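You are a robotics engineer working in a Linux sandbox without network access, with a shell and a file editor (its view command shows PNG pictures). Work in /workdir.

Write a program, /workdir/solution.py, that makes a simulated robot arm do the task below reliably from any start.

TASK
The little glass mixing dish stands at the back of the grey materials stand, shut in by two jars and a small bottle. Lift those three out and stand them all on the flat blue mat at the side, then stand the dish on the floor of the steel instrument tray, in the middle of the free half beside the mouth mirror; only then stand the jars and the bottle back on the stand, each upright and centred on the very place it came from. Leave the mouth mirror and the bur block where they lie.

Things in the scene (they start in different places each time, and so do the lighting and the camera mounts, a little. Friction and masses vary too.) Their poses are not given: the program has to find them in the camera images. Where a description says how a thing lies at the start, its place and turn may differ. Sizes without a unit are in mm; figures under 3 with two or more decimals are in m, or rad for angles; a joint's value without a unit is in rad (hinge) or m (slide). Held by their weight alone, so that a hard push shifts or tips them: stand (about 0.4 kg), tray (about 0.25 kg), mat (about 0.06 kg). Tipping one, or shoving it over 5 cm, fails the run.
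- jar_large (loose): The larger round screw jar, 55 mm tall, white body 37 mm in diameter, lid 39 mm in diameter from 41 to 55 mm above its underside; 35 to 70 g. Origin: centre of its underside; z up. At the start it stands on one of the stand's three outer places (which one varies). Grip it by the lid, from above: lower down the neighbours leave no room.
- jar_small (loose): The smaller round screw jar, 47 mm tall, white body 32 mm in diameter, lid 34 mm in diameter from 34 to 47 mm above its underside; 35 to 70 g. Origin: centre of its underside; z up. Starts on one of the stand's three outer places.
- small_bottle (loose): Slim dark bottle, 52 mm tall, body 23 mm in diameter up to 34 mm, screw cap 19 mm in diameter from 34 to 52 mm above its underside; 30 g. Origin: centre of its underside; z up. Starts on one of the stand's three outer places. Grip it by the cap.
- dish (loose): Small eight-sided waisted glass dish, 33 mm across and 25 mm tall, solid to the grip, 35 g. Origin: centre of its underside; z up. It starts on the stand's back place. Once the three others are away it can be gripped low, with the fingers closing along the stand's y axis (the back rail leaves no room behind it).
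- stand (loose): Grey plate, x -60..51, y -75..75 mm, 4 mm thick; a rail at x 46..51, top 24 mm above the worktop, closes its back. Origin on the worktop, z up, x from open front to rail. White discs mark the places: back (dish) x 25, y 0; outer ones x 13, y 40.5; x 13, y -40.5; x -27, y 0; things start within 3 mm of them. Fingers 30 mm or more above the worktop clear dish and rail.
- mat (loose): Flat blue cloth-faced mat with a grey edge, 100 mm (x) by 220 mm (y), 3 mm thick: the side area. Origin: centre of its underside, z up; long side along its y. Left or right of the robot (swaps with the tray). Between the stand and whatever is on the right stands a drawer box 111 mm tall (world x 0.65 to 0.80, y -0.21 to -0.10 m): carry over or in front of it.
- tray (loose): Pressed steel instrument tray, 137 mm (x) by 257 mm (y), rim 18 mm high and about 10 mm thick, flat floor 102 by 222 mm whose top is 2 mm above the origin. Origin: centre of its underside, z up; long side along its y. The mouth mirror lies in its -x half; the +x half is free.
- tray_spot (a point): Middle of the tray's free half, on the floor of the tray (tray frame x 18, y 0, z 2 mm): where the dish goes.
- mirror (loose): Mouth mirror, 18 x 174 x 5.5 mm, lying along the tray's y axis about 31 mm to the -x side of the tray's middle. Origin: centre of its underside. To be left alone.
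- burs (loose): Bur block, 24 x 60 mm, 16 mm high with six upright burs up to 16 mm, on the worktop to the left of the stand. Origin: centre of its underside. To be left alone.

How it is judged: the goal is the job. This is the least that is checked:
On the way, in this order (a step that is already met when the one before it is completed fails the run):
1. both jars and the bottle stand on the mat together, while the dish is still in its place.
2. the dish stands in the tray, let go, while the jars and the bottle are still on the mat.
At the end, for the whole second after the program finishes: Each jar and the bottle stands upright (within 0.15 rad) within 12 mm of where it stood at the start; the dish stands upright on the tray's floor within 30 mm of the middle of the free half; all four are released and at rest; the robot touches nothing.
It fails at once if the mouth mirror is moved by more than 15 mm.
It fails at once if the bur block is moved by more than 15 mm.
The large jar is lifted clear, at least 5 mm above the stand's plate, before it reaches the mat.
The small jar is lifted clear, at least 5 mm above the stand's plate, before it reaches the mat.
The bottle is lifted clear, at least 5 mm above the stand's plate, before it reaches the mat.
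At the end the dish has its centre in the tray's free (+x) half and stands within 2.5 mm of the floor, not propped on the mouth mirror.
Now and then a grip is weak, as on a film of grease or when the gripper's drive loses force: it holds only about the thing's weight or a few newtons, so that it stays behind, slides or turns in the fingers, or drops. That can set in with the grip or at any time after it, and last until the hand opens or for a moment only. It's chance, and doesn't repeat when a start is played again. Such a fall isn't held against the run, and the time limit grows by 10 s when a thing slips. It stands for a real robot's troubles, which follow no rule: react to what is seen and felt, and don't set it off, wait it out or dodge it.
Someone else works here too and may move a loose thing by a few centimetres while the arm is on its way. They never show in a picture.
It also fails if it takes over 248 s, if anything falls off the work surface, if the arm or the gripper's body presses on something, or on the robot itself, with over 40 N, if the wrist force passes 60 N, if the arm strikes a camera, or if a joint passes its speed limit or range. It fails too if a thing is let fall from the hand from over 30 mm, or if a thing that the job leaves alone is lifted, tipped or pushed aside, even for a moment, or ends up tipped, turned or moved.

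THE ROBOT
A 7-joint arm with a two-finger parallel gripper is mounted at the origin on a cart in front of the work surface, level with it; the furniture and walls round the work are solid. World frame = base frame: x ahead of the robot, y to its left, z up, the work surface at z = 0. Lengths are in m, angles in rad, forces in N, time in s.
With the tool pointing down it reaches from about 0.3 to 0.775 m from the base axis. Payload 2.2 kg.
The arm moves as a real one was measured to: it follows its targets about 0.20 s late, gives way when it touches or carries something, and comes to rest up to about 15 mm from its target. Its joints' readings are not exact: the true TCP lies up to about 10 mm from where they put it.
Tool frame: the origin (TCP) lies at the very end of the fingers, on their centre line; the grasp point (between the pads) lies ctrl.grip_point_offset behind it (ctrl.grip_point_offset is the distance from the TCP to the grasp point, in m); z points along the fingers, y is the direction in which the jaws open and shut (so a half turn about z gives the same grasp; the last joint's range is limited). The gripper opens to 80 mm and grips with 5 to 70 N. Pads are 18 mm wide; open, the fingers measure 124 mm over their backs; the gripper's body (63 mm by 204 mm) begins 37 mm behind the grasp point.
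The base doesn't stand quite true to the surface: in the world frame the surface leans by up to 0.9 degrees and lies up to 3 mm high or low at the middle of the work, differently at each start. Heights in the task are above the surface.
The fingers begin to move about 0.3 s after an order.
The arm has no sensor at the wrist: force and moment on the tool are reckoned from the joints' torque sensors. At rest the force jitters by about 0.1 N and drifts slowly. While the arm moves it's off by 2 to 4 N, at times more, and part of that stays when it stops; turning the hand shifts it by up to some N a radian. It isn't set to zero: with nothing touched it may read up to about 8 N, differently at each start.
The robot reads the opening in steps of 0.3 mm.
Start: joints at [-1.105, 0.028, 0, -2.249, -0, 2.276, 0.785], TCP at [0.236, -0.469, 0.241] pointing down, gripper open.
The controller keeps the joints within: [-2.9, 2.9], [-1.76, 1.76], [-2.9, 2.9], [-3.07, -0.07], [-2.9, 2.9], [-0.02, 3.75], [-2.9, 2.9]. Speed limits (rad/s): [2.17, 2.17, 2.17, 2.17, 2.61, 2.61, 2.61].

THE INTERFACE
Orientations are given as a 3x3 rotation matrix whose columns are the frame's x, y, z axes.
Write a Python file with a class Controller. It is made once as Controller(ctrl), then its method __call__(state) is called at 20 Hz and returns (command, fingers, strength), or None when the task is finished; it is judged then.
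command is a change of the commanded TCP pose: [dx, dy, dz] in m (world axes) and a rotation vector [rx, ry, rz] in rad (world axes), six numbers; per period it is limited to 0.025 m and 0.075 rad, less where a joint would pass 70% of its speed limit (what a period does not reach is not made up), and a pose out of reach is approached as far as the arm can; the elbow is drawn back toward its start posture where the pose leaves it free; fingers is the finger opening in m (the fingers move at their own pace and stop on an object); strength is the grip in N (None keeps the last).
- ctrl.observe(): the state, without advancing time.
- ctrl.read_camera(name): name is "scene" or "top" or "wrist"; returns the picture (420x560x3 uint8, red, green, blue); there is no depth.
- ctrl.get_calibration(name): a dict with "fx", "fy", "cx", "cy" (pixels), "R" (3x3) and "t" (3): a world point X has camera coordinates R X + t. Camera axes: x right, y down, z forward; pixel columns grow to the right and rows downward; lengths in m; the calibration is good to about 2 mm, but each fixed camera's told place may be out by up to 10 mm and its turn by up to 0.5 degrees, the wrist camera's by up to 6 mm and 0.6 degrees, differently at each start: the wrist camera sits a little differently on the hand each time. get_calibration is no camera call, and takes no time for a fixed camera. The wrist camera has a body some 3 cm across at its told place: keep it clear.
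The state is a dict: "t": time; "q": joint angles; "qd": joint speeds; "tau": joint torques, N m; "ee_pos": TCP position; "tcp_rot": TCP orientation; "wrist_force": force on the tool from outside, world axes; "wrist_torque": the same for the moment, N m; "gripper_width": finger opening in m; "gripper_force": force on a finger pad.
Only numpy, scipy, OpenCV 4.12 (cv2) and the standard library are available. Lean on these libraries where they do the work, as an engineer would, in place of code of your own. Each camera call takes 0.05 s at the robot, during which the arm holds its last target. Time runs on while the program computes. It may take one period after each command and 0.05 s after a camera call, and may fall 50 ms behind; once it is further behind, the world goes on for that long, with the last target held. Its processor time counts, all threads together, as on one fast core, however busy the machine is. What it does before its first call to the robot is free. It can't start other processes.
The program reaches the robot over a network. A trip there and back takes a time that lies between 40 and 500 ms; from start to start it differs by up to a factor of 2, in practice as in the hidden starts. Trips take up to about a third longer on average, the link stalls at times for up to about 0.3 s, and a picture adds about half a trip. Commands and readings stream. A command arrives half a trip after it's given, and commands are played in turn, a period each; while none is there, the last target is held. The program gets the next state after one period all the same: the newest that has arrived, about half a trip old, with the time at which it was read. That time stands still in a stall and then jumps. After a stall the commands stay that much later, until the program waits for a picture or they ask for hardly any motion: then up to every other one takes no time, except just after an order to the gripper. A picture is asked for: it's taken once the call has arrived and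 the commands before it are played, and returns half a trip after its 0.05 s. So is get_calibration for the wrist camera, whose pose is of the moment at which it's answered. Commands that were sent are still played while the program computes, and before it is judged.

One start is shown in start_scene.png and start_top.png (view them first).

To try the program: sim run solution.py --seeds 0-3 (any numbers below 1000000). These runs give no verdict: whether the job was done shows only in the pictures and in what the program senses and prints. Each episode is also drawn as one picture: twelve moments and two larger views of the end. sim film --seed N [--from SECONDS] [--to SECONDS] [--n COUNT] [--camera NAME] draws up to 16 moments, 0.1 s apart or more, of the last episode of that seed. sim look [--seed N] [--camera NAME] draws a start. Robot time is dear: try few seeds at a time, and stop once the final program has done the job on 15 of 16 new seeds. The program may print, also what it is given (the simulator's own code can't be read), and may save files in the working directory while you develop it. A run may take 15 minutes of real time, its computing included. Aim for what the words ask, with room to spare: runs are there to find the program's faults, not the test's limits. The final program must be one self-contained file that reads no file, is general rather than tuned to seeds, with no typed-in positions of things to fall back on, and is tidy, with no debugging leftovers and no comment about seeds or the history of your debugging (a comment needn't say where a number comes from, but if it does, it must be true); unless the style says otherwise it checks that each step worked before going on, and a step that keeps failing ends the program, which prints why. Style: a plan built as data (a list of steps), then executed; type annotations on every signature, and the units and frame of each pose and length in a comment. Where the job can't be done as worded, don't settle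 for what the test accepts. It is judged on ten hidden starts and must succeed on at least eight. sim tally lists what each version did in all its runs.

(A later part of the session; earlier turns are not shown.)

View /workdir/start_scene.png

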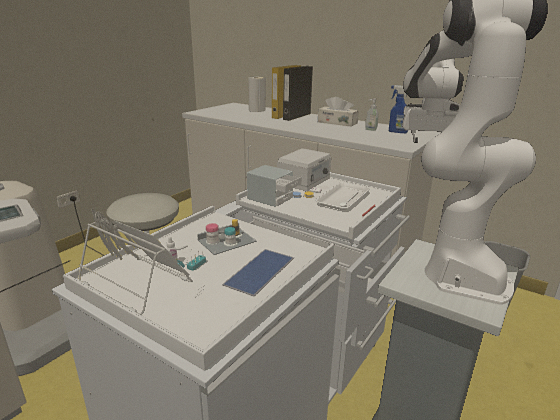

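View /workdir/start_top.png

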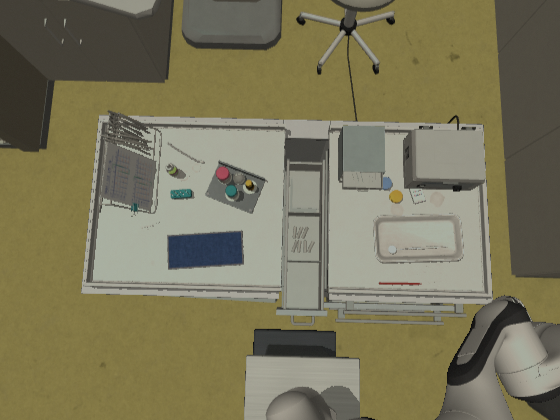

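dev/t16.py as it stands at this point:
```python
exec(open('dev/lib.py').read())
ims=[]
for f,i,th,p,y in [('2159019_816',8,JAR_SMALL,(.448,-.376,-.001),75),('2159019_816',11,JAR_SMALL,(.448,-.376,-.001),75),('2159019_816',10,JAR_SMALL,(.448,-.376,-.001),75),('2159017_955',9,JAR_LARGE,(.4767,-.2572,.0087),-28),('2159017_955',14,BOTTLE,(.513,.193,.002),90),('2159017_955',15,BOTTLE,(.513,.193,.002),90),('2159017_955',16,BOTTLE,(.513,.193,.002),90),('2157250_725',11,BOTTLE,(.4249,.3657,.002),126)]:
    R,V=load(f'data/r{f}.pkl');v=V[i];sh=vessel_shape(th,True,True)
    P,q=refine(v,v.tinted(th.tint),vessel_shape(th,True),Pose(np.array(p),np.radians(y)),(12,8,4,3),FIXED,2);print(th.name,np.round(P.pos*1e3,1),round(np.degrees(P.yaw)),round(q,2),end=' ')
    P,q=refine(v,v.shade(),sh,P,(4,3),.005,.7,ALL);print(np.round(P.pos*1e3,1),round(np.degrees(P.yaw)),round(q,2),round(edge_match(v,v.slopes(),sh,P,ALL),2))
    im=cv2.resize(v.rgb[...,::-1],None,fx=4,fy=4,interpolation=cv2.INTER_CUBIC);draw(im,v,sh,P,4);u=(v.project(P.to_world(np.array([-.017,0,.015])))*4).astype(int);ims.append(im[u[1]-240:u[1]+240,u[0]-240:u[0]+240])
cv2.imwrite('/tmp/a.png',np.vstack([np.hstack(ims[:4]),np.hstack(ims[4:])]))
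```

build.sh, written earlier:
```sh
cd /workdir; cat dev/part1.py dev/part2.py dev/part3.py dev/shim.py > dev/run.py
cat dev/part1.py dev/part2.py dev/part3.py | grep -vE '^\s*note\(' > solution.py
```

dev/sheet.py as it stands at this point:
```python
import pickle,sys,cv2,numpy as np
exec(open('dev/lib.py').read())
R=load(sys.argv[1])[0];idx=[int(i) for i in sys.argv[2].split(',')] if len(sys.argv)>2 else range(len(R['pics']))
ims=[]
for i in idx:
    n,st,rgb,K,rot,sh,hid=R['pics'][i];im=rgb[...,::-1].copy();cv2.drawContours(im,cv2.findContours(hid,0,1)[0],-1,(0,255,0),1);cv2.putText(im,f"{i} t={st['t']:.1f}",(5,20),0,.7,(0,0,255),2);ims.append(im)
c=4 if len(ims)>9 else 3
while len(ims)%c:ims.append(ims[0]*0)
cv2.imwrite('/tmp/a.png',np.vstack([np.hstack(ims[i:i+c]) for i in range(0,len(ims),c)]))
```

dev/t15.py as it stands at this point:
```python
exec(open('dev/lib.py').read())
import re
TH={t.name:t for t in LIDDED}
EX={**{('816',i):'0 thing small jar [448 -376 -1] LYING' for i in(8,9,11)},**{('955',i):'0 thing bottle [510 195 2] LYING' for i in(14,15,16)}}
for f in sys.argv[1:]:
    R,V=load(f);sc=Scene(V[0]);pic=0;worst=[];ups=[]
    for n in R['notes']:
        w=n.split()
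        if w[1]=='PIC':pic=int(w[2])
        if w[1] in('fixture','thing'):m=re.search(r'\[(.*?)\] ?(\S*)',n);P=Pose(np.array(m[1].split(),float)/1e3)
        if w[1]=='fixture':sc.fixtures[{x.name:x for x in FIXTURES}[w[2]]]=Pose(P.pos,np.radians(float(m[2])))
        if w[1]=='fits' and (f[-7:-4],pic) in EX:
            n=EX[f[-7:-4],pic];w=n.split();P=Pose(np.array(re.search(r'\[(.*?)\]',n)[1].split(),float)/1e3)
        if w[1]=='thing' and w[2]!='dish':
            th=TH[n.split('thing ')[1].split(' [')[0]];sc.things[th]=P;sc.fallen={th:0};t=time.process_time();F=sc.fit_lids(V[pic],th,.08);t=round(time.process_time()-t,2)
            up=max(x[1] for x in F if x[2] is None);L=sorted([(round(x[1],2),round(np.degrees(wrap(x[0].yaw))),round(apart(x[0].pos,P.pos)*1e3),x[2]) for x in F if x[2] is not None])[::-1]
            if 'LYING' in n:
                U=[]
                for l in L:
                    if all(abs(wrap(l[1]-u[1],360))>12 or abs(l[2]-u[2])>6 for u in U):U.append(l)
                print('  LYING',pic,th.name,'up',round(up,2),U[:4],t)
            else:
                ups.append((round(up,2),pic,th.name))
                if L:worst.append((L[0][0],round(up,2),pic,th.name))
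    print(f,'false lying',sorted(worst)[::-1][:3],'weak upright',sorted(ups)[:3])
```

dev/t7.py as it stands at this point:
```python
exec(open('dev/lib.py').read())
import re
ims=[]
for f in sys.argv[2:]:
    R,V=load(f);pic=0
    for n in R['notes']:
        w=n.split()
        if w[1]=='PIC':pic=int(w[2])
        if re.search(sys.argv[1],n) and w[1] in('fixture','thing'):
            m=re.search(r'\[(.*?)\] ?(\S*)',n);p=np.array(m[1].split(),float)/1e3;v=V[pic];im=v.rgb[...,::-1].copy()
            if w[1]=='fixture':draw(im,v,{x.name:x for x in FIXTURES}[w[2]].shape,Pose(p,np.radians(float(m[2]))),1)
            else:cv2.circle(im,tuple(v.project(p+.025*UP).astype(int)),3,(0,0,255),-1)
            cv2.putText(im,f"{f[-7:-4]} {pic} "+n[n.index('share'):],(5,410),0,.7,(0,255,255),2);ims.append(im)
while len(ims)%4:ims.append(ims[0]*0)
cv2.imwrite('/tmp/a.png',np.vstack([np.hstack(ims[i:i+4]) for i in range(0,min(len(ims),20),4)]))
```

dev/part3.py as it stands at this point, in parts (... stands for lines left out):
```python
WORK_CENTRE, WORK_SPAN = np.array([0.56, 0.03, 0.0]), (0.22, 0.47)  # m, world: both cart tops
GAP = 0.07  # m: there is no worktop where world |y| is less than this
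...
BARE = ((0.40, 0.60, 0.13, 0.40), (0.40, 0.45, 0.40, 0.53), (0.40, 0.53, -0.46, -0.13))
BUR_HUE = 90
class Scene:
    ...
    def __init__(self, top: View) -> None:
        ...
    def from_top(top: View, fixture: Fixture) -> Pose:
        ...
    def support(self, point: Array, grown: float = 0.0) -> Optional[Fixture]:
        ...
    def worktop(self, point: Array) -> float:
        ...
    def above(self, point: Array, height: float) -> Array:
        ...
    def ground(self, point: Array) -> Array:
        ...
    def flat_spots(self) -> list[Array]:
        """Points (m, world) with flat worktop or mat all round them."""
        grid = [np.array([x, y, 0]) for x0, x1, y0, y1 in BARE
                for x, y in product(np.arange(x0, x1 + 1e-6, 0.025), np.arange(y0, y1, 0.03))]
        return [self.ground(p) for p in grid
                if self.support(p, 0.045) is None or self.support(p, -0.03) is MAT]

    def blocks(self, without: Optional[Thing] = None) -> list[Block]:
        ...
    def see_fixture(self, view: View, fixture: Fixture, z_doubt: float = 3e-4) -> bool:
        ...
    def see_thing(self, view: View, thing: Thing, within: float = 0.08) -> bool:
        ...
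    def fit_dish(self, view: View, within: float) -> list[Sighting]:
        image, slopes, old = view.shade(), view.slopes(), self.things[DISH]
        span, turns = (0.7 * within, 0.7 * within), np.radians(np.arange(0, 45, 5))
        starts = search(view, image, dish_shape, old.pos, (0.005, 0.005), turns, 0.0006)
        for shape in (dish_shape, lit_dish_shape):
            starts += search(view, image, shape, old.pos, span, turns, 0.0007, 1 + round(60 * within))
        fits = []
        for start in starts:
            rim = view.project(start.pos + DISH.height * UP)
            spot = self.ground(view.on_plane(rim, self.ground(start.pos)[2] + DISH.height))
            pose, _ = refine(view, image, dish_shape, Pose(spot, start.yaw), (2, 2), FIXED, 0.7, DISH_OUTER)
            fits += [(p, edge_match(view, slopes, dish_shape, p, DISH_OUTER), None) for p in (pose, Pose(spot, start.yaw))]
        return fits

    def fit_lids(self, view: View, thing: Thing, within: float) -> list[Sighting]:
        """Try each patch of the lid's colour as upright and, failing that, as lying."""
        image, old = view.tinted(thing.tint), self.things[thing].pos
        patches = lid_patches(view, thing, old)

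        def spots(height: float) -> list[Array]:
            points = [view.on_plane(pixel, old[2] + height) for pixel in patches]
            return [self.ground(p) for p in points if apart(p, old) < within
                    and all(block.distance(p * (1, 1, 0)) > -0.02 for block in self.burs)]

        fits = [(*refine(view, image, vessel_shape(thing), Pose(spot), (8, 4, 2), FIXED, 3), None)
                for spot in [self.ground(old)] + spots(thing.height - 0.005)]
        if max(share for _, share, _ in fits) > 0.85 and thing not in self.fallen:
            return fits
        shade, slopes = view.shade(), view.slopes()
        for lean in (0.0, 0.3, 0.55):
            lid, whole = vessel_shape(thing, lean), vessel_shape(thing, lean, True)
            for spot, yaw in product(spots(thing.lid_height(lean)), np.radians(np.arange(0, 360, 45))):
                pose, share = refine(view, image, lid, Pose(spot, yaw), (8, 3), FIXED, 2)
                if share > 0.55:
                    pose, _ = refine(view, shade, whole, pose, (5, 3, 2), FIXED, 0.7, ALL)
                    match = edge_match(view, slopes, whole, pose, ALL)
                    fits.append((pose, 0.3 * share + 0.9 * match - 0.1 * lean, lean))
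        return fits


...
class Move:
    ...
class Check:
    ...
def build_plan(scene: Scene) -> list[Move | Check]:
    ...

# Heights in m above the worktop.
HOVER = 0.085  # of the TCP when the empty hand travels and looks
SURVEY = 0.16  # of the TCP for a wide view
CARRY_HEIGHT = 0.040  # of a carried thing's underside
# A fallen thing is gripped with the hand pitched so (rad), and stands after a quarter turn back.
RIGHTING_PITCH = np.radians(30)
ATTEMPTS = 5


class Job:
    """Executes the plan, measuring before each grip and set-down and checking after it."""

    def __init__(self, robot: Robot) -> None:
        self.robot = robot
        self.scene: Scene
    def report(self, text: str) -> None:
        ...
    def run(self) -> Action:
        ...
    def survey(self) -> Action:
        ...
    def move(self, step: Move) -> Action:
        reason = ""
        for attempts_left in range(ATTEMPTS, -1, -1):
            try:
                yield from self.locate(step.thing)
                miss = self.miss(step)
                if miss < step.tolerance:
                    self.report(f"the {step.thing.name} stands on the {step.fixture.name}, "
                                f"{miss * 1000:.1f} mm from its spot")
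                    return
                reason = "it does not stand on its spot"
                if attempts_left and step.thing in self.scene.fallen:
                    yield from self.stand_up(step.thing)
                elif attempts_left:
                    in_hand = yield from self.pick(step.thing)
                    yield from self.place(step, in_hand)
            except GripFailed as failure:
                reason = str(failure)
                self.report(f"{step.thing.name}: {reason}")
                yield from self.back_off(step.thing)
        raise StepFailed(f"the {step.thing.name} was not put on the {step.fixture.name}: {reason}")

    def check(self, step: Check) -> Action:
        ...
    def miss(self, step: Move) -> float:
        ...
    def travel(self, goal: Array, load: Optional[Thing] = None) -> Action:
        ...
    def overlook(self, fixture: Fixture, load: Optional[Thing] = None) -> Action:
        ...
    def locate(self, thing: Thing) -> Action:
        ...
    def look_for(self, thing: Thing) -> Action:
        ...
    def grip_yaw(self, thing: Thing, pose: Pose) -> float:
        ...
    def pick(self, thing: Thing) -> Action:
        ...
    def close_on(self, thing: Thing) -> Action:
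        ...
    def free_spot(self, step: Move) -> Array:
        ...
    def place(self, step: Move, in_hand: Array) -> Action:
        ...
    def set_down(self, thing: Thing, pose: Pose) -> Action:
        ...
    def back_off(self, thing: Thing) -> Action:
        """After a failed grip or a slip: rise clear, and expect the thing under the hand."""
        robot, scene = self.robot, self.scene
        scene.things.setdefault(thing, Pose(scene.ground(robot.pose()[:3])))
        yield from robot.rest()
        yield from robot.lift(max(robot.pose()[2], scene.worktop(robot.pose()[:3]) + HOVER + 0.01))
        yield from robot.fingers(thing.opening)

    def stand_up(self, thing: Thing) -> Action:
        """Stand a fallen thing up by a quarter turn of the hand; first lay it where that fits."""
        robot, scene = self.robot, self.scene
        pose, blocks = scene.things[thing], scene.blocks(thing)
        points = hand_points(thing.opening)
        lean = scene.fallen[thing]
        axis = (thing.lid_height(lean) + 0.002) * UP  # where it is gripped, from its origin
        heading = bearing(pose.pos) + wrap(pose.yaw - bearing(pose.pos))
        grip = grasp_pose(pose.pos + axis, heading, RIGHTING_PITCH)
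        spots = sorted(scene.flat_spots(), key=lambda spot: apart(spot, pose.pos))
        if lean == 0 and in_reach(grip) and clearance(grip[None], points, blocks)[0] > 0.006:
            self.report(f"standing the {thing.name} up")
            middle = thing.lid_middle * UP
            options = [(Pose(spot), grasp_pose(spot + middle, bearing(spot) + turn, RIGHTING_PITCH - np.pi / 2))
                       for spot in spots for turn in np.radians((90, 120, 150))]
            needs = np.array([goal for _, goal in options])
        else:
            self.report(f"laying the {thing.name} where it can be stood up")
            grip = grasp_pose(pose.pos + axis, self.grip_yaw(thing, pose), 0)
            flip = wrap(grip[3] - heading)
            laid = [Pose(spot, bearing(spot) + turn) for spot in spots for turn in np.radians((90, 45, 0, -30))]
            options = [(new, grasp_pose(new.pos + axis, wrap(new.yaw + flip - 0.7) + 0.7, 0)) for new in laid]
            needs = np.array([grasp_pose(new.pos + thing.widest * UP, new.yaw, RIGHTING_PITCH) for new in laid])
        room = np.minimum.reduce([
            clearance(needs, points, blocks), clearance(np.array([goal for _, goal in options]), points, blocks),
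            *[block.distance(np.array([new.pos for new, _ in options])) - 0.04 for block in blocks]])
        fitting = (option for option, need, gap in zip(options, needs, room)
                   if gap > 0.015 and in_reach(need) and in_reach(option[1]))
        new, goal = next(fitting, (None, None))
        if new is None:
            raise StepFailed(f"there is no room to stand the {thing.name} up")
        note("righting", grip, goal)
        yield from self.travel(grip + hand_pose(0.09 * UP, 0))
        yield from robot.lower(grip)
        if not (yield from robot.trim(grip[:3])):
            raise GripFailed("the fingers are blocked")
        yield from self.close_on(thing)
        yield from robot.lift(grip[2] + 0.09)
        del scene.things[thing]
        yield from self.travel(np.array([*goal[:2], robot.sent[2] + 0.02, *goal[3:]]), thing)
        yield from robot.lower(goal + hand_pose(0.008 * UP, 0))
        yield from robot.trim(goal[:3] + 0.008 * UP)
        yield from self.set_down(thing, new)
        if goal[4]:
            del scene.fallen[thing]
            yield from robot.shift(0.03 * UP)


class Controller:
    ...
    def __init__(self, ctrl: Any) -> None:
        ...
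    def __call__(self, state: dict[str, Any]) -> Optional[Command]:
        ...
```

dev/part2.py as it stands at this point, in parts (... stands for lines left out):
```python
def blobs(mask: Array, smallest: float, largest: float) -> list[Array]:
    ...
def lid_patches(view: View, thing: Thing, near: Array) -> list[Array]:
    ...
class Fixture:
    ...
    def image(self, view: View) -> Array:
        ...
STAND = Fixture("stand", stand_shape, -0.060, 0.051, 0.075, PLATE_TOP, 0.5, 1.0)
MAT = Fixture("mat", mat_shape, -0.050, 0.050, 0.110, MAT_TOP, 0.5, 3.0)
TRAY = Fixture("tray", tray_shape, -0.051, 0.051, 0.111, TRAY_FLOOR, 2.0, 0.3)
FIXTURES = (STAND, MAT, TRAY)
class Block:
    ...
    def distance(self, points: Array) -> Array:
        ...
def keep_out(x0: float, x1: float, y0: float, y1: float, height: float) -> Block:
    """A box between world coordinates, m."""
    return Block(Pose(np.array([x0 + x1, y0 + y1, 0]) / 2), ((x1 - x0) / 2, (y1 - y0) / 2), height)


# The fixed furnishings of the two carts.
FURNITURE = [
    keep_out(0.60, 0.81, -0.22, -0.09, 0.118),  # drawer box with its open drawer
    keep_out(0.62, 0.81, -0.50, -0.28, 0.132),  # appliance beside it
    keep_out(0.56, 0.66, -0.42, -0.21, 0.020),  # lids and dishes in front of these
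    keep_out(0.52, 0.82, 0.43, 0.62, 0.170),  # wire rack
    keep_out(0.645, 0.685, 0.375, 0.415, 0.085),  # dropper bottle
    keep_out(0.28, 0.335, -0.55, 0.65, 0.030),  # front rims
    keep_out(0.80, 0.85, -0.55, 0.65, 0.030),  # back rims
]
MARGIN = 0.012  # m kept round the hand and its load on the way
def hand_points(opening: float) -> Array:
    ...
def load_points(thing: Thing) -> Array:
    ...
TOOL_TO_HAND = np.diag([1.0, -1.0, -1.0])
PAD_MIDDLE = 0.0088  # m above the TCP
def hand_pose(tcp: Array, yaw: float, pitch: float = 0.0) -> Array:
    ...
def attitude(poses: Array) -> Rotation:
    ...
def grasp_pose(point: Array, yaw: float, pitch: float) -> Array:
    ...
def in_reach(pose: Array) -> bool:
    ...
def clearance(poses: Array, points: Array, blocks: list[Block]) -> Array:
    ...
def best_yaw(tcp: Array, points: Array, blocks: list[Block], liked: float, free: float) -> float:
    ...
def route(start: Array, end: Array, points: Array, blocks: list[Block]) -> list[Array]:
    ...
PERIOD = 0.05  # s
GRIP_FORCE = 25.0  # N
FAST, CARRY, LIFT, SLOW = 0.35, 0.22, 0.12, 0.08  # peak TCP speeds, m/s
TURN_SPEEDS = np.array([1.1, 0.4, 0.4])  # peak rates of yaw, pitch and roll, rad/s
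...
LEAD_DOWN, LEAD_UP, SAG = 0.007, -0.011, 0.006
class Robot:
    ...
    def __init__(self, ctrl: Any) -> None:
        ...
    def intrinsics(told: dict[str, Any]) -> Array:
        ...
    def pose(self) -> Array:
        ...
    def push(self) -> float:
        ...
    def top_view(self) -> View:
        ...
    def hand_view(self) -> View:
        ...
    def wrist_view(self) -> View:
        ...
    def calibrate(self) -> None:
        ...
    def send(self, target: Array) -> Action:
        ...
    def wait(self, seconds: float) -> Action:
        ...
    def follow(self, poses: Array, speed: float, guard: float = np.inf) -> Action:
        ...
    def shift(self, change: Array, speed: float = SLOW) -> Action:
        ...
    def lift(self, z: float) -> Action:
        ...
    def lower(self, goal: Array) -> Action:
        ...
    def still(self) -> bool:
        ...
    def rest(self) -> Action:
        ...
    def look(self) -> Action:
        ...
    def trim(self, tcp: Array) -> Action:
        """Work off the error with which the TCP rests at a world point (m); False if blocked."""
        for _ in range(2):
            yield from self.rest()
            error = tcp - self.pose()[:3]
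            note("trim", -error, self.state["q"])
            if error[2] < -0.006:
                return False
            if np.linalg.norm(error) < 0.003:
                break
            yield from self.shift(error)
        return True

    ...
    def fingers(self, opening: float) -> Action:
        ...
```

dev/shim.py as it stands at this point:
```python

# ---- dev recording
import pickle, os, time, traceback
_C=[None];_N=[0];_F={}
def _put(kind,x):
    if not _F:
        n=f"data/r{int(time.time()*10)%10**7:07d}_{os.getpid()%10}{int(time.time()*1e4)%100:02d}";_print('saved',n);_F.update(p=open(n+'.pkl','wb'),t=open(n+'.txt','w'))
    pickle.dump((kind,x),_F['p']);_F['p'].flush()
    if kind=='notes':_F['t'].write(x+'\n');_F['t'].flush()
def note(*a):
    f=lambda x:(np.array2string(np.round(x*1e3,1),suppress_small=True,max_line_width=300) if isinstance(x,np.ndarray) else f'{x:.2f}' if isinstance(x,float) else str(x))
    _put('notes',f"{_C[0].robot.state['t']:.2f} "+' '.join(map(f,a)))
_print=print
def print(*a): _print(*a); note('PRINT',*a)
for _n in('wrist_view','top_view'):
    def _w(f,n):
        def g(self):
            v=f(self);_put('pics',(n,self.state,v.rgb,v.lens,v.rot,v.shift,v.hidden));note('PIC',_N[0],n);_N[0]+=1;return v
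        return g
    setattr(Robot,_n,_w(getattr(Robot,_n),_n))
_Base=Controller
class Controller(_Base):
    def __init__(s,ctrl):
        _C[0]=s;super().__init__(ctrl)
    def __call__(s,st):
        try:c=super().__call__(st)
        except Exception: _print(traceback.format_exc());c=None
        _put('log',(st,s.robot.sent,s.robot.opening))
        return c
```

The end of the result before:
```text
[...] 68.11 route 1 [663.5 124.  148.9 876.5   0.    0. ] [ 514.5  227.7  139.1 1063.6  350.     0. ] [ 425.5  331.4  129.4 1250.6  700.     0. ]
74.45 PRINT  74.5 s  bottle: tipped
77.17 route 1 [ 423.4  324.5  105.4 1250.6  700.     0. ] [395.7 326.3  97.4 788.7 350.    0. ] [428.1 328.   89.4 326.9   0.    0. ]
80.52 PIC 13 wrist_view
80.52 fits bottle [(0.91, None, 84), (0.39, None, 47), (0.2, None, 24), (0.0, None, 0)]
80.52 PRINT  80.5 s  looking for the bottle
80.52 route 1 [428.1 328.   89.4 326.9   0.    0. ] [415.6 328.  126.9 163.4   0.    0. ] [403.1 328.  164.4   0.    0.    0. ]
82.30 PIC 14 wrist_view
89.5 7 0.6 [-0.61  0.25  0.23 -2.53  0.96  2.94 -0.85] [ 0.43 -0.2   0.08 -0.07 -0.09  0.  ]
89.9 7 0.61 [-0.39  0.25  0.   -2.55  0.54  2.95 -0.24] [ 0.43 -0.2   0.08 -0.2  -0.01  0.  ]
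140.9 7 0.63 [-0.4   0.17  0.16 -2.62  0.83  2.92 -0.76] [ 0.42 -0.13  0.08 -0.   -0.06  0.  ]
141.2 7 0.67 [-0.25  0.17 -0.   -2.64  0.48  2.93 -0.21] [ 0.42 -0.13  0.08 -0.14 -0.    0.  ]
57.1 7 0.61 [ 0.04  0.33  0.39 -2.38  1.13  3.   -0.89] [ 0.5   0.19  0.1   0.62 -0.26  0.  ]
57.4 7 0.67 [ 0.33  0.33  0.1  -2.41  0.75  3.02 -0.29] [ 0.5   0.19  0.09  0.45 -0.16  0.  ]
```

```bash
cd /workdir && python3 dev/sheet.py data/r2162855_795.pkl 22,23,24,27 && sim film --seed 15 --from 182 --to 186 --n 4 --camera wrist
```

View /tmp/a.png

```text
picture: /workdir/pics/part_2_15.png
```

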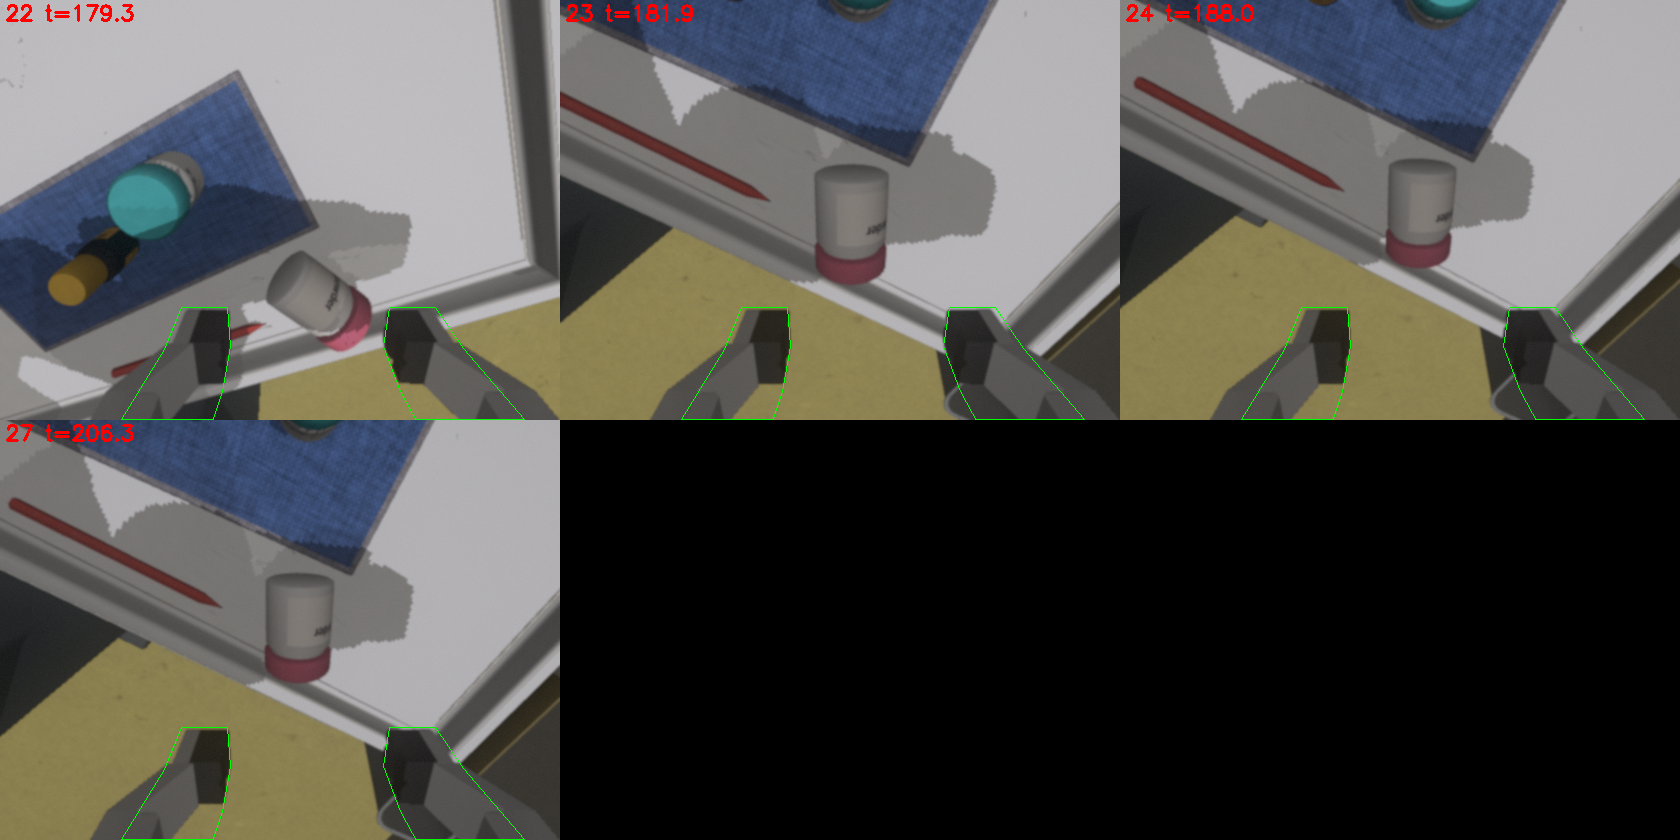

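```bash
cd /workdir && python3 - <<'E'
exec(open('dev/lib.py').read())
R,V=load('data/r2162855_795.pkl')
v=V[22]
for p,z in(((480,272),-.004),((500,275),0),((500,290),.017),((500,303),.017),((522,100),-.004),((530,100),0),((555,100),.017)):print(p,v.on_plane(np.array(p,float),z).round(3))
v=V[23]
for p,z in(((140,205),-.004),((140,222),0),((140,235),.017),((140,245),.017)):print(p,v.on_plane(np.array(p,float),z).round(3))
R,V=load('data/r2162870_980.pkl');print(len(V))
E
python3 dev/sheet.py data/r2162870_980.pkl 0,13,14
```

View /tmp/a.png

```text
(480, 272) [ 0.353 -0.492 -0.004]
(500, 275) [ 0.349 -0.502  0.   ]
(500, 290) [ 0.354 -0.491  0.017]
(500, 303) [ 0.345 -0.49   0.017]
(522, 100) [ 0.454 -0.527 -0.004]
(530, 100) [ 0.453 -0.528  0.   ]
(555, 100) [ 0.455 -0.527  0.017]
(140, 205) [ 0.341 -0.311 -0.004]
(140, 222) [ 0.334 -0.315  0.   ]
(140, 235) [ 0.337 -0.322  0.017]
(140, 245) [ 0.332 -0.324  0.017]
15
```

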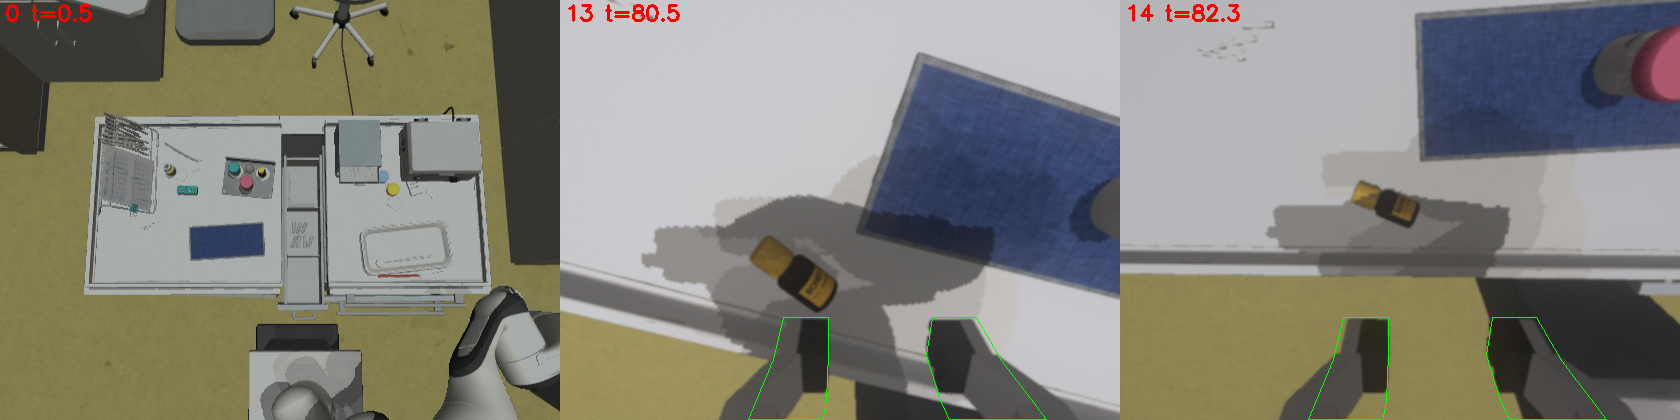

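```bash
cd /workdir && cat > dev/t16.py <<'E'
exec(open('dev/lib.py').read())
import re
TH={t.name:t for t in LIDDED}
EX={**{('816',i):'0 thing small jar [448 -376 -1] LYING' for i in(8,9,11)},**{('955',i):'0 thing bottle [510 195 2] LYING' for i in(14,15,16)},('980',13):'0 thing bottle [385 375 2] LYING'}
U={t.name:[] for t in LIDDED};Ly={t.name:[] for t in LIDDED}
for f in sys.argv[1:]:
    R,V=load(f);sc=Scene(V[0]);pic=0
    for n in R['notes']:
        w=n.split()
        if w[1]=='PIC':pic=int(w[2])
        if w[1] in('fixture','thing'):m=re.search(r'\[(.*?)\] ?(\S*)',n);P=Pose(np.array(m[1].split(),float)/1e3)
        if w[1]=='fixture':sc.fixtures[{x.name:x for x in FIXTURES}[w[2]]]=Pose(P.pos,np.radians(float(m[2])))
        if w[1]=='fits' and (f[-7:-4],pic) in EX:
            n=EX[f[-7:-4],pic];w=n.split();P=Pose(np.array(re.search(r'\[(.*?)\]',n)[1].split(),float)/1e3)
        if w[1]=='thing' and w[2]!='dish':
            th=TH[n.split('thing ')[1].split(' [')[0]];sc.things[th]=P;sc.fallen={th:0} if 'LYING' in n else {};v=V[pic];F=sc.fit_lids(v,th,.1)
            p,s,_=max((x for x in F if x[2] is None),key=lambda x:x[1])
            whole=vessel_shape(th,None,True);q,_=refine(v,v.shade(),whole,p,(3,2),FIXED,.7,ALL)
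            m=edge_match(v,v.slopes(),whole,q,ALL)
            ly=max([x[1] for x in F if x[2] is not None],default=0)
            (Ly if 'LYING' in n else U)[th.name].append((round(m,2),round(s,2),round(ly,2),f[-7:-4],pic))
for k in U:print(k,'up',len(U[k]),sorted(U[k])[:8],'median',np.median([u[0] for u in U[k]]));print('   lying',sorted(Ly[k])[::-1][:8])
E
python3 dev/t16.py $(ls -t data/r*.pkl | head -11)
```

```text
large jar up 63 [(0.52, 1.0, 0, '820', 44), (0.59, 0.92, 0, '851', 18), (0.63, 0.81, 0.65, '319', 40), (0.64, 0.9, 0, '955', 6), (0.64, 1.0, 0, '318', 33), (0.64, 1.0, 0, '699', 10), (0.64, 1.0, 0, '725', 9), (0.65, 0.85, 0.64, '319', 6)] median 0.73
   lying [(0.33, 0.33, 0.91, '955', 8), (0.28, 0.17, 0.88, '955', 9), (0.21, 0.15, 0.93, '980', 8), (0.18, 0.0, 0.86, '795', 25), (0.17, 0.18, 0.73, '795', 22), (0.17, 0.0, 0.88, '795', 26), (0.16, 0.0, 0.92, '795', 23), (0.16, 0.0, 0.9, '980', 7)]
small jar up 61 [(0.57, 1.0, 0, '795', 9), (0.63, 1.0, 0, '820', 5), (0.63, 1.0, 0, '851', 18), (0.64, 1.0, 0, '725', 26), (0.66, 1.0, 0, '725', 17), (0.66, 1.0, 0, '820', 11), (0.67, 1.0, 0, '820', 44), (0.68, 1.0, 0, '318', 22)] median 0.74
   lying [(0.34, 0.37, 0.86, '795', 7), (0.33, 0.29, 0.82, '816', 14), (0.33, 0.17, 0.81, '816', 20), (0.33, 0.0, 0.97, '795', 8), (0.27, 0.17, 0.84, '816', 10), (0.22, 0.19, 0.72, '816', 9), (0.22, 0.0, 0.61, '816', 11), (0.2, 0.21, 0.84, '816', 18)]
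bottle up 65 [(0.56, 0.91, 0, '980', 4), (0.56, 1.0, 0, '820', 19), (0.57, 0.95, 0, '851', 38), (0.59, 0.98, 0, '699', 17), (0.59, 0.98, 0, '699', 22), (0.61, 0.95, 0, '851', 37), (0.62, 0.95, 0, '851', 9), (0.62, 0.96, 0, '318', 35)] median 0.7
   lying [(0.43, 0.7, 0.98, '955', 16), (0.38, 0.5, 0.87, '725', 8), (0.38, 0.21, 1.04, '795', 15), (0.31, 0.7, 0.98, '725', 13), (0.31, 0.52, 1.0, '955', 15), (0.3, 0.57, 0.88, '725', 11), (0.29, 0.55, 0.89, '725', 10), (0.29, 0.2, 0.84, '795', 12)]
```

```bash
cd /workdir && python3 - <<'E'
def sub(f,a,b):
    s=open(f).read();assert s.count(a)==1,(f,a,s.count(a));open(f,'w').write(s.replace(a,b))
f='dev/part3.py'
s=open(f).read()
a=s.index('        fits = [(*refine(view, image, vessel_shape(thing), Pose(spot), (8, 4, 2)');b=s.index('        return fits\n\n\n# ------')
s=s[:a]+'''        def body_match(lean: Optional[float], pose: Pose, reach: tuple[float, ...]) -> tuple[Pose, float]:
            whole = vessel_shape(thing, lean, with_body=True)
            pose, _ = refine(view, shade, whole, pose, reach, FIXED, 0.7, ALL)
            return pose, edge_match(view, slopes, whole, pose, ALL)

        fits: list[Sighting] = []
        for spot in [self.ground(old)] + spots(thing.height - 0.005):
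            pose, share = refine(view, image, vessel_shape(thing), Pose(spot), (8, 4, 2), FIXED, 3)
            if share > thing.least_match and body_match(None, pose, (3, 2))[1] < 0.45:
                share -= 0.25  # no body shows under the lid
            fits.append((pose, share, None))
        if max(share for _, share, _ in fits) > 0.85 and thing not in self.fallen:
            return fits
        for lean in (0.0, 0.3, 0.55):
            lid = vessel_shape(thing, lean)
            for spot, yaw in product(spots(thing.lid_height(lean)), np.radians(np.arange(0, 360, 45))):
                pose, share = refine(view, image, lid, Pose(spot, yaw), (8, 3), FIXED, 2)
                if share > 0.55:
                    pose, match = body_match(lean, pose, (5, 3, 2))
                    fits.append((pose, 0.3 * share + 0.9 * match - 0.1 * lean, lean))
'''+s[b:]
open(f,'w').write(s)
sub(f,'''        image, old = view.tinted(thing.tint), self.things[thing].pos
        patches = lid_patches(view, thing, old)
''','''        image, shade, slopes = view.tinted(thing.tint), view.shade(), view.slopes()
        old = self.things[thing].pos
        patches = lid_patches(view, thing, old)
''')
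s=open(f).read()
a=s.index('    def stand_up(');b=s.index('        note("righting"')
s=s[:a]+'''    def righting(self, thing: Thing) -> tuple[Array, Array, Pose]:
        """How to stand a fallen thing up, or else to lay it where there is room for that.

        Returns the hand poses for gripping and for releasing it, and its new pose (all world).
        """
        scene = self.scene
        pose, lean, blocks = scene.things[thing], scene.fallen[thing], scene.blocks(thing)
        points = hand_points(thing.opening)
        spots = sorted(scene.flat_spots(), key=lambda spot: apart(spot, pose.pos))

        def lid_grip(lying: Pose) -> Array:
            heading = bearing(lying.pos) + wrap(lying.yaw - bearing(lying.pos))
            return grasp_pose(lying.pos + (thing.widest + 0.002) * UP, heading, RIGHTING_PITCH)

        def possible(hand: Array, room: float) -> bool:
            return in_reach(hand) and clearance(hand[None], points, blocks)[0] > room

        spots = [spot for spot in spots if min(block.distance(spot) for block in blocks) > 0.055]
        if lean == 0 and possible(lid_grip(pose), 0.006):
            for spot, turn in product(spots, np.radians((90, 120, 150))):
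                goal = grasp_pose(spot + thing.lid_middle * UP, bearing(spot) + turn,
                                  RIGHTING_PITCH - np.pi / 2)
                if possible(goal, 0.015):
                    return lid_grip(pose), goal, Pose(spot)
        else:
            along = np.array([np.cos(lean), 0, np.sin(lean)])
            middle = (thing.lid_height(lean) + 0.002) * UP - (thing.lid_middle - thing.height / 2) * along
            grip = grasp_pose(pose.to_world(middle), self.grip_yaw(thing, pose), 0)
            for spot, turn in product(spots, np.radians((90, 45, 0, -30))):
                laid = Pose(spot, bearing(spot) + turn)
                goal = grasp_pose(laid.to_world(middle), wrap(laid.yaw + grip[3] - pose.yaw - 0.7) + 0.7, 0)
                if possible(goal, 0.015) and possible(lid_grip(laid), 0.015):
                    return grip, goal, laid
        raise StepFailed(f"there is no room to stand the {thing.name} up")

    def stand_up(self, thing: Thing) -> Action:
        """Make one step toward standing a fallen thing up."""
        robot, scene = self.robot, self.scene
        grip, goal, new = self.righting(thing)
        stands = goal[4] != 0
        self.report(f"the {thing.name} has fallen: " + ("standing it up" if stands else "moving it clear"))
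'''+s[b:]
open(f,'w').write(s)
sub(f,'''        if goal[4]:
            del scene.fallen[thing]
            yield from robot.shift(0.03 * UP)''','''        scene.fallen[thing] = 0.0
        if stands:
            del scene.fallen[thing]
            yield from robot.shift(0.03 * UP)''')
sub('dev/part2.py','keep_out(0.28, 0.335, -0.55, 0.65, 0.030)','keep_out(0.28, 0.35, -0.55, 0.65, 0.025)')
sub(f,'''                if miss < step.tolerance:''','''                if miss < step.tolerance * (2 if self.robot.state["t"] > LATE else 1):''')
sub(f,'''        for _ in range(2):
            view = yield from self.overlook(step.moves[0].fixture)''','''        if self.robot.state["t"] > LATE:
            self.report(f"no time to look over the {step.moves[0].fixture.name} again")
            return
        for _ in range(2):
            view = yield from self.overlook(step.moves[0].fixture)''')
sub(f,'ATTEMPTS = 5\n','ATTEMPTS = 5\nLATE = 225.0  # s: from then on there is no time to improve on a set-down\n')
E
sh dev/build.sh; sed -i 's/^class Controller(_Base)/class Controller(_Base)/' dev/shim.py
sed -i "s/^for f in sys.argv/EX['980',13]='0 thing bottle [372 380 2] LYING'\nfor f in sys.argv/" dev/t15.py
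python3 dev/t15.py data/r2162870_980.pkl data/r2162855_795.pkl data/r2152257_319.pkl | cut -c1-200; cat dev/run.py dev/tip.py > dev/drop.py; sim run dev/drop.py --seeds 16-17
```

```text
  LYING 7 large jar up 0.0 [(0.9, -26, 0, 0.0), (0.46, 150, 2, 0.0), (0.43, 145, 9, 0.3)] 0.2
  LYING 8 large jar up 0.15 [(0.93, -25, 0, 0.0), (0.51, 154, 1, 0.0)] 0.23
  LYING 13 bottle up 0.36 [(1.01, 67, 36, 0.0), (0.7, -105, 43, 0.0), (0.55, 160, 46, 0.3), (0.55, -112, 36, 0.0)] 0.6
data/r2162870_980.pkl false lying [(0.64, 0.83, 10, 'large jar'), (0.6, 0.98, 4, 'large jar'), (0.59, 1.0, 4, 'small jar')] weak upright [(0.83, 10, 'large jar'), (0.9, 6, 'large jar'), (0.91, 4, 'bot
  LYING 7 small jar up 0.37 [(0.86, -85, 0, 0.0), (0.64, 95, 1, 0.0)] 0.18
  LYING 8 small jar up 0.0 [(0.97, -84, 0, 0.0), (0.54, 98, 1, 0.0)] 0.22
  LYING 12 bottle up 0.2 [(0.84, -116, 0, 0.0), (0.52, 154, 4, 0.0), (0.49, 59, 1, 0.0), (0.47, 168, 3, 0.0)] 0.57
  LYING 13 bottle up 0.57 [(0.76, -117, 0, 0.0), (0.53, 63, 37, 0.3), (0.49, -30, 4, 0.0), (0.46, 162, 1, 0.0)] 0.66
  LYING 15 bottle up 0.21 [(1.04, -17, 0, 0.0), (0.58, 65, 4, 0.0), (0.56, -108, 4, 0.0), (0.48, 160, 1, 0.0)] 0.32
  LYING 22 large jar up 0.18 [(0.73, -155, 1, 0.0)] 0.19
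  LYING 23 large jar up 0.0 [(0.92, -150, 1, 0.0)] 0.18
  LYING 24 large jar up 0.0 [(0.86, -151, 0, 0.0)] 0.19
  LYING 25 large jar up 0.0 [(0.86, -150, 0, 0.0)] 0.19
  LYING 26 large jar up 0.0 [(0.88, -148, 1, 0.0)] 0.2
  LYING 27 large jar up 0.0 [(0.87, -150, 0, 0.0)] 0.2
data/r2162855_795.pkl false lying [(0.75, 1.0, 9, 'small jar'), (0.71, 1.0, 4, 'small jar'), (0.66, 1.0, 5, 'small jar')] weak upright [(0.91, 11, 'bottle'), (0.92, 6, 'small jar'), (0.92, 21, 'large 
data/r2152257_319.pkl false lying [(0.79, 1.0, 18, 'small jar'), (0.76, 1.0, 41, 'small jar'), (0.73, 1.0, 41, 'large jar')] weak upright [(0.77, 36, 'large jar'), (0.81, 40, 'large jar'), (0.85, 6, '
seed 16: ran (83.44 s, 3.72 s of it while the program computed)
  peaks (forces smoothed over 0.04 s; joint_speed as a share of its limit): {'wrist_N': 2.48, 'joint_speed': 0.7}; upsets: ['mat was moved 20 mm at 5.9 s']
  printed:
    saved data/r2166080_650
    tip large jar [0.44 0.19 0.05 0.08 0.7  0.  ]
     23.6 s  large jar: tipped
     30.8 s  the large jar has fallen: standing it up
     57.9 s  the large jar stands on the mat, 6.1 mm from its spot
    tip bottle [0.44 0.31 0.05 1.28 0.7  0.  ]
     72.0 s  bottle: tipped
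     81.3 s  gave up: there is no room to stand the bottle up
seed 17: stopped at 248.01 s: out of time (248.01 s, 5.41 s of it while the program computed)
  peaks (forces smoothed over 0.04 s; joint_speed as a share of its limit): {'wrist_N': 19.43, 'joint_speed': 0.67}
  printed:
    saved data/r2166097_846
    tip large jar [ 0.59  0.18  0.05 -1.01 -0.8   0.  ]
     25.1 s  large jar: tipped
     34.6 s  the large jar has fallen: moving it clear
     39.5 s  large jar: the fingers closed to 45 mm
     43.0 s  the large jar has fallen: moving it clear
     64.2 s  the large jar has fallen: standing it up
    101.9 s  the large jar stands on the mat, 3.7 mm from its spot
    tip bottle [ 0.43 -0.17  0.04 -0.93  0.7   0.  ]
    120.0 s  bottle: tipped
    129.3 s  the bottle has fallen: standing it up
    167.5 s  the bottle stands on the mat, 3.0 mm from its spot
    tip small jar [ 0.44 -0.19  0.04  0.51  0.7   0.  ]
    185.9 s  small jar: tipped
    194.4 s  the small jar has fallen: moving it clear
    211.1 s  the small jar has fallen: standing it up
seed 16 drawn, picture: /workdir/pics/film_19_16.png
seed 17 drawn, picture: /workdir/pics/film_19_17.png
2 run
```

```bash
cd /workdir && tail -14 data/r2166080_650.txt | cut -c1-200; awk '$1>30 && $1<45' data/r2166097_846.txt | cut -c1-200; grep -h astray data/r21660*.txt; cat > /tmp/t.py <<'E'
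exec(open('dev/lib.py').read())
import re
R,V=load('data/r2166080_650.pkl');sc=Scene(V[0]);TH={t.name:t for t in LIDDED}
for n in R['notes']:
    w=n.split()
    if w[1] in('fixture','thing'):m=re.search(r'\[(.*?)\] ?(\S*)',n);P=Pose(np.array(m[1].split(),float)/1e3,np.radians(float(m[2])))
    if w[1]=='fixture':sc.fixtures[{x.name:x for x in FIXTURES}[w[2]]]=P
    if w[1]=='thing':sc.things[TH[n.split('thing ')[1].split(' [')[0]]]=P
sc.fallen[BOTTLE]=0.
j=Job(None);j.scene=sc;bl=sc.blocks(BOTTLE)
sp=[s for s in sc.flat_spots() if min(b.distance(s) for b in bl)>.055];print(len(sc.flat_spots()),np.round(sp,3))
for s in sp[:40]:
  print(s.round(3),[(in_reach(g),clearance(g[None],hand_points(.037),bl).round(3)[0]) for t in np.radians((90,120,150)) for g in [grasp_pose(s+.043*UP,bearing(s)+t,RIGHTING_PITCH-np.pi/2)]])
print(j.righting(BOTTLE))
E
python3 /tmp/t.py 2>&1 | tail -70
```

```text
63.40 in hand [ -0.8  -0.  -37.5]
64.40 PRINT tip bottle [ 440.  310.   50. 1280.  700.    0.]
65.69 route 1 [663.6 124.  149.  876.4   0.    0. ] [ 552.4  218.7  140.8 1077.4  350.     0. ] [ 441.2  313.3  132.7 1278.4  700.     0. ]
72.01 PRINT  72.0 s  bottle: tipped
74.75 route 1 [ 438.8  306.6  105.7 1278.4  700.     0. ] [411.2 308.2  97.7 791.6 350.    0. ] [443.7 309.9  89.7 304.8   0.    0. ]
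78.11 PIC 15 wrist_view
78.11 fixture mat [491.  227.    4.7] 4.17 moved [1.3 2.4 0. ] share [0.76, 0.76, 0.54, 0.48]
78.11 fits bottle [(0.87, '0.0', 40), (0.84, '0.0', 40), (0.67, '0.0', 8), (0.6, '0.3', 12)]
78.11 thing bottle [453.5 351.1   4.8] 79.88 moved [ 8.4 38.7 -2.9] share 0.87 LYING 0.0
78.11 route 1 [443.7 309.9  89.7 304.8   0.    0. ] [448.6 330.5  89.7 849.5   0.    0. ] [ 453.5  351.1   89.8 1394.1    0.     0. ]
81.29 PIC 16 wrist_view
81.29 fits bottle [(0.95, '0.0', 2), (0.74, '0.3', 4), (0.72, '0.3', 4), (0.65, '0.55', 16)]
81.29 thing bottle [455.3 349.6   4.8] 80.88 moved [ 1.9 -1.4 -0. ] share 0.95 LYING 0.0
81.29 PRINT  81.3 s  gave up: there is no room to stand the bottle up
31.62 PIC 7 wrist_view
31.62 fits large jar [(0.89, '0.0', 34), (0.7, '0.0', 32), (0.0, 'None', 30), (0.0, 'None', 0)]
31.62 thing large jar [572.8 212.8   4.8] 92.68 moved [-13.5  30.7  -0.8] share 0.89 LYING 0.0
31.62 route 1 [586.2 182.   90.6 150.5   0.    0. ] [579.5 197.4  90.2 884.    0.    0. ] [ 572.8  212.8   89.8 1617.5    0.     0. ]
34.62 PIC 8 wrist_view
34.62 fits large jar [(0.97, '0.0', 2), (0.67, '0.0', 2), (0.63, '0.0', 2), (0.0, 'None', 15)]
34.62 thing large jar [574.3 212.5   4.9] 91.18 moved [ 1.6 -0.3  0.1] share 0.97 LYING 0.0
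34.62 PRINT  34.6 s  the large jar has fallen: moving it clear
34.62 righting [ 574.8  192.    17.6 1591.5    0.     0. ] [ 457.2 -140.2   14.6  518.3    0.     0. ]
34.62 route 1 [ 572.8  212.8   89.8 1617.5    0.     0. ] [ 573.8  202.4   98.7 1604.5    0.     0. ] [ 574.8  192.   107.6 1591.5    0.     0. ]
37.65 trim [-1.3 -1.8  0.3] [  240.3   660.8    77.7 -1970.2  -113.6  2616.   -401.6]
38.62 width 45.37 24.95
39.48 PRINT  39.5 s  large jar: the fingers closed to 45 mm
41.69 route 1 [ 568.1  188.4  106.2 1591.5    0.     0. ] [ 571.2  200.4   98.  1591.5    0.     0. ] [ 574.3  212.5   89.9 1591.5    0.     0. ]
42.98 PIC 9 wrist_view
42.98 fits large jar [(0.96, '0.0', 8), (0.77, '0.0', 8), (0.59, '0.0', 7), (0.23, 'None', 4)]
42.98 thing large jar [581.8 211.7   5.1] 91.21 moved [ 7.5 -0.7  0.2] share 0.96 LYING 0.0
42.98 PRINT  43.0 s  the large jar has fallen: moving it clear
42.98 righting [ 582.2  191.2   17.8 1592.     0.     0. ] [ 457.2 -140.2   14.6  518.3    0.     0. ]
42.98 route 1 [ 574.3  212.5   89.9 1591.5    0.     0. ] [ 578.3  201.8   98.8 1591.7    0.     0. ] [ 582.2  191.2  107.8 1592.     0.     0. ]
47 [[0.425 0.4   0.005]
 [0.45  0.4   0.005]
 [0.475 0.28  0.008]
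 [0.5   0.28  0.008]
 [0.425 0.4   0.005]
 [0.425 0.43  0.005]
 [0.425 0.46  0.005]
 [0.425 0.49  0.005]
 [0.425 0.52  0.005]
 [0.45  0.4   0.005]
 [0.45  0.43  0.005]
 [0.45  0.46  0.005]
 [0.45  0.49  0.005]
 [0.45  0.52  0.005]]
[0.425 0.4   0.005] [(True, np.float64(-0.004)), (True, np.float64(-0.016)), (False, np.float64(-0.021))]
[0.45  0.4   0.005] [(True, np.float64(-0.015)), (True, np.float64(-0.038)), (False, np.float64(-0.029))]
[0.475 0.28  0.008] [(True, np.float64(0.002)), (True, np.float64(-0.011)), (True, np.float64(0.01))]
[0.5   0.28  0.008] [(True, np.float64(-0.005)), (True, np.float64(0.001)), (False, np.float64(0.023))]
[0.425 0.4   0.005] [(True, np.float64(-0.004)), (True, np.float64(-0.016)), (False, np.float64(-0.021))]
[0.425 0.43  0.005] [(True, np.float64(-0.014)), (True, np.float64(-0.029)), (False, np.float64(-0.059))]
[0.425 0.46  0.005] [(True, np.float64(-0.036)), (True, np.float64(-0.029)), (False, np.float64(-0.069))]
[0.425 0.49  0.005] [(True, np.float64(-0.035)), (False, np.float64(-0.033)), (False, np.float64(-0.058))]
[0.425 0.52  0.005] [(True, np.float64(-0.035)), (False, np.float64(-0.054)), (False, np.float64(-0.039))]
[0.45  0.4   0.005] [(True, np.float64(-0.015)), (True, np.float64(-0.038)), (False, np.float64(-0.029))]
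[0.45  0.43  0.005] [(True, np.float64(-0.035)), (True, np.float64(-0.04)), (False, np.float64(-0.052))]
[0.45  0.46  0.005] [(True, np.float64(-0.041)), (False, np.float64(-0.055)), (False, np.float64(-0.069))]
[0.45  0.49  0.005] [(True, np.float64(-0.061)), (False, np.float64(-0.054)), (False, np.float64(-0.067))]
[0.45  0.52  0.005] [(True, np.float64(-0.06)), (False, np.float64(-0.063)), (False, np.float64(-0.057))]
Traceback (most recent call last):
  File "/tmp/t.py", line 14, in <module>
    print(j.righting(BOTTLE))
          ~~~~~~~~~~^^^^^^^^
  File "<string>", line 498, in righting
StepFailed: there is no room to stand the bottle up
```

```bash
cd /workdir && python3 - <<'E'
def sub(f,a,b):
    s=open(f).read();assert s.count(a)==1,(f,a,s.count(a));open(f,'w').write(s.replace(a,b))
f='dev/part3.py'
sub(f,'self.support(p, 0.045) is None or self.support(p, -0.03) is MAT','self.support(p, 0.03) is None or self.support(p, -0.025) is MAT')
sub(f,'''        spots = [spot for spot in spots if min(block.distance(spot) for block in blocks) > 0.055]
        if lean == 0 and possible(lid_grip(pose), 0.006):
            for spot, turn in product(spots, np.radians((90, 120, 150))):
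''','''        def free(room: float) -> list[Array]:
            gaps = np.min([block.distance(np.array(spots)) for block in blocks], axis=0)
            return [spot for spot, gap in zip(spots, gaps) if gap > room]

        if lean == 0 and possible(lid_grip(pose), 0.006):
            for room, spot, turn in product((0.015, 0.007), free(thing.widest + 0.02),
                                            np.radians((90, 120, 150, 75, -78))):
''')
sub(f,'''                if possible(goal, 0.015):
''','''                if possible(goal, room):
''')
sub(f,'''            for spot, turn in product(spots, np.radians((90, 45, 0, -30))):''','''            for room, spot, turn in product((0.015, 0.008), free(thing.height), np.radians((90, 45, 0, -30))):''')
sub(f,'possible(goal, 0.015) and possible(lid_grip(laid), 0.015)','possible(goal, room) and possible(lid_grip(laid), room)')
E
cat > dev/t17.py <<'E'
exec(open('dev/lib.py').read())
rng=np.random.default_rng(0)
for f in sorted(glob.glob('data/r*.pkl')):
    R,V=load(f);sc=Scene(V[0]);j=Job(None);j.scene=sc;out=[]
    home=dict(sc.things);mat=sc.fixtures[MAT];T=0
    for k in range(12):
        sc.things=dict(home);th=LIDDED[k%3];sl=rng.permutation(3)
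        for o,s in zip(LIDDED,sl):
            if rng.random()<.7:sc.things[o]=Pose(mat.to_world(MAT_SLOTS[s]))
        sp=sc.flat_spots();sc.things[th]=Pose(sp[rng.integers(len(sp))],rng.uniform(-3,3));sc.fallen={th:0.};r=''
        for _ in range(3):
            t=time.process_time()
            try:g,goal,new=j.righting(th)
            except StepFailed:r+='X';break
            T=max(T,time.process_time()-t)
            if goal[4]:r+='S';break
            r+='L';sc.things[th]=new
        out.append(r)
    print(f,out,round(T,2))
E
python3 /tmp/t.py | tail -3; python3 dev/t17.py
```

```text
(array([0.45460259, 0.34525562, 0.01067898, 1.4116223 , 0.52359878,
       0.        ]), array([ 0.44684835,  0.37693881,  0.04340853,  1.9971419 , -1.04719755,
        0.        ]), Pose(pos=array([0.45      , 0.37      , 0.00480853]), yaw=0.0))
data/r2139820_868.pkl ['S', 'LS', 'LS', 'LS', 'S', 'LS', 'LS', 'LS', 'LS', 'LS', 'LS', 'LS'] 0.03
data/r2143574_906.pkl ['LS', 'LS', 'LS', 'LS', 'LS', 'LS', 'LS', 'LS', 'LS', 'LS', 'S', 'LS'] 0.05
data/r2145596_318.pkl ['LS', 'S', 'LS', 'S', 'LS', 'S', 'LS', 'LS', 'S', 'LS', 'LS', 'LS'] 0.02
data/r2145616_699.pkl ['LS', 'LS', 'S', 'LS', 'S', 'LS', 'LS', 'LS', 'LS', 'LS', 'LS', 'LS'] 0.02
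data/r2152109_725.pkl ['LS', 'LS', 'LS', 'LS', 'S', 'LS', 'LS', 'LS', 'LS', 'LS', 'LS', 'LS'] 0.04
data/r2152257_319.pkl ['LS', 'LS', 'LS', 'LS', 'LS', 'LS', 'LS', 'S', 'LS', 'S', 'LS', 'LS'] 0.04
data/r2152301_851.pkl ['LS', 'LS', 'LS', 'S', 'LS', 'LS', 'LS', 'LS', 'LS', 'S', 'LS', 'LS'] 0.06
data/r2152370_820.pkl ['LS', 'LS', 'LS', 'LS', 'LS', 'LS', 'LS', 'S', 'LS', 'LS', 'S', 'LS'] 0.04
data/r2157250_725.pkl ['S', 'LS', 'LS', 'LS', 'LS', 'LS', 'LS', 'S', 'LS', 'LS', 'LS', 'LS'] 0.07
data/r2159017_955.pkl ['LS', 'LS', 'S', 'LS', 'LS', 'LS', 'LS', 'LS', 'S', 'LS', 'S', 'LS'] 0.03
data/r2159019_816.pkl ['LS', 'S', 'LS', 'S', 'LS', 'LS', 'LS', 'LS', 'S', 'LS', 'LS', 'LS'] 0.04
data/r2162855_795.pkl ['LS', 'LS', 'LS', 'LS', 'LS', 'LS', 'S', 'LS', 'LS', 'LS', 'LS', 'LS'] 0.04
data/r2162870_980.pkl ['LS', 'LS', 'LS', 'LS', 'LS', 'LS', 'LS', 'LS', 'LS', 'LS', 'LS', 'LS'] 0.05
data/r2166080_650.pkl ['LS', 'LS', 'LS', 'LS', 'LS', 'S', 'S', 'LS', 'LS', 'LS', 'LS', 'LS'] 0.06
data/r2166097_846.pkl ['LS', 'S', 'LS', 'S', 'LS', 'LS', 'LS', 'S', 'LS', 'LS', 'LS', 'LS'] 0.03
```

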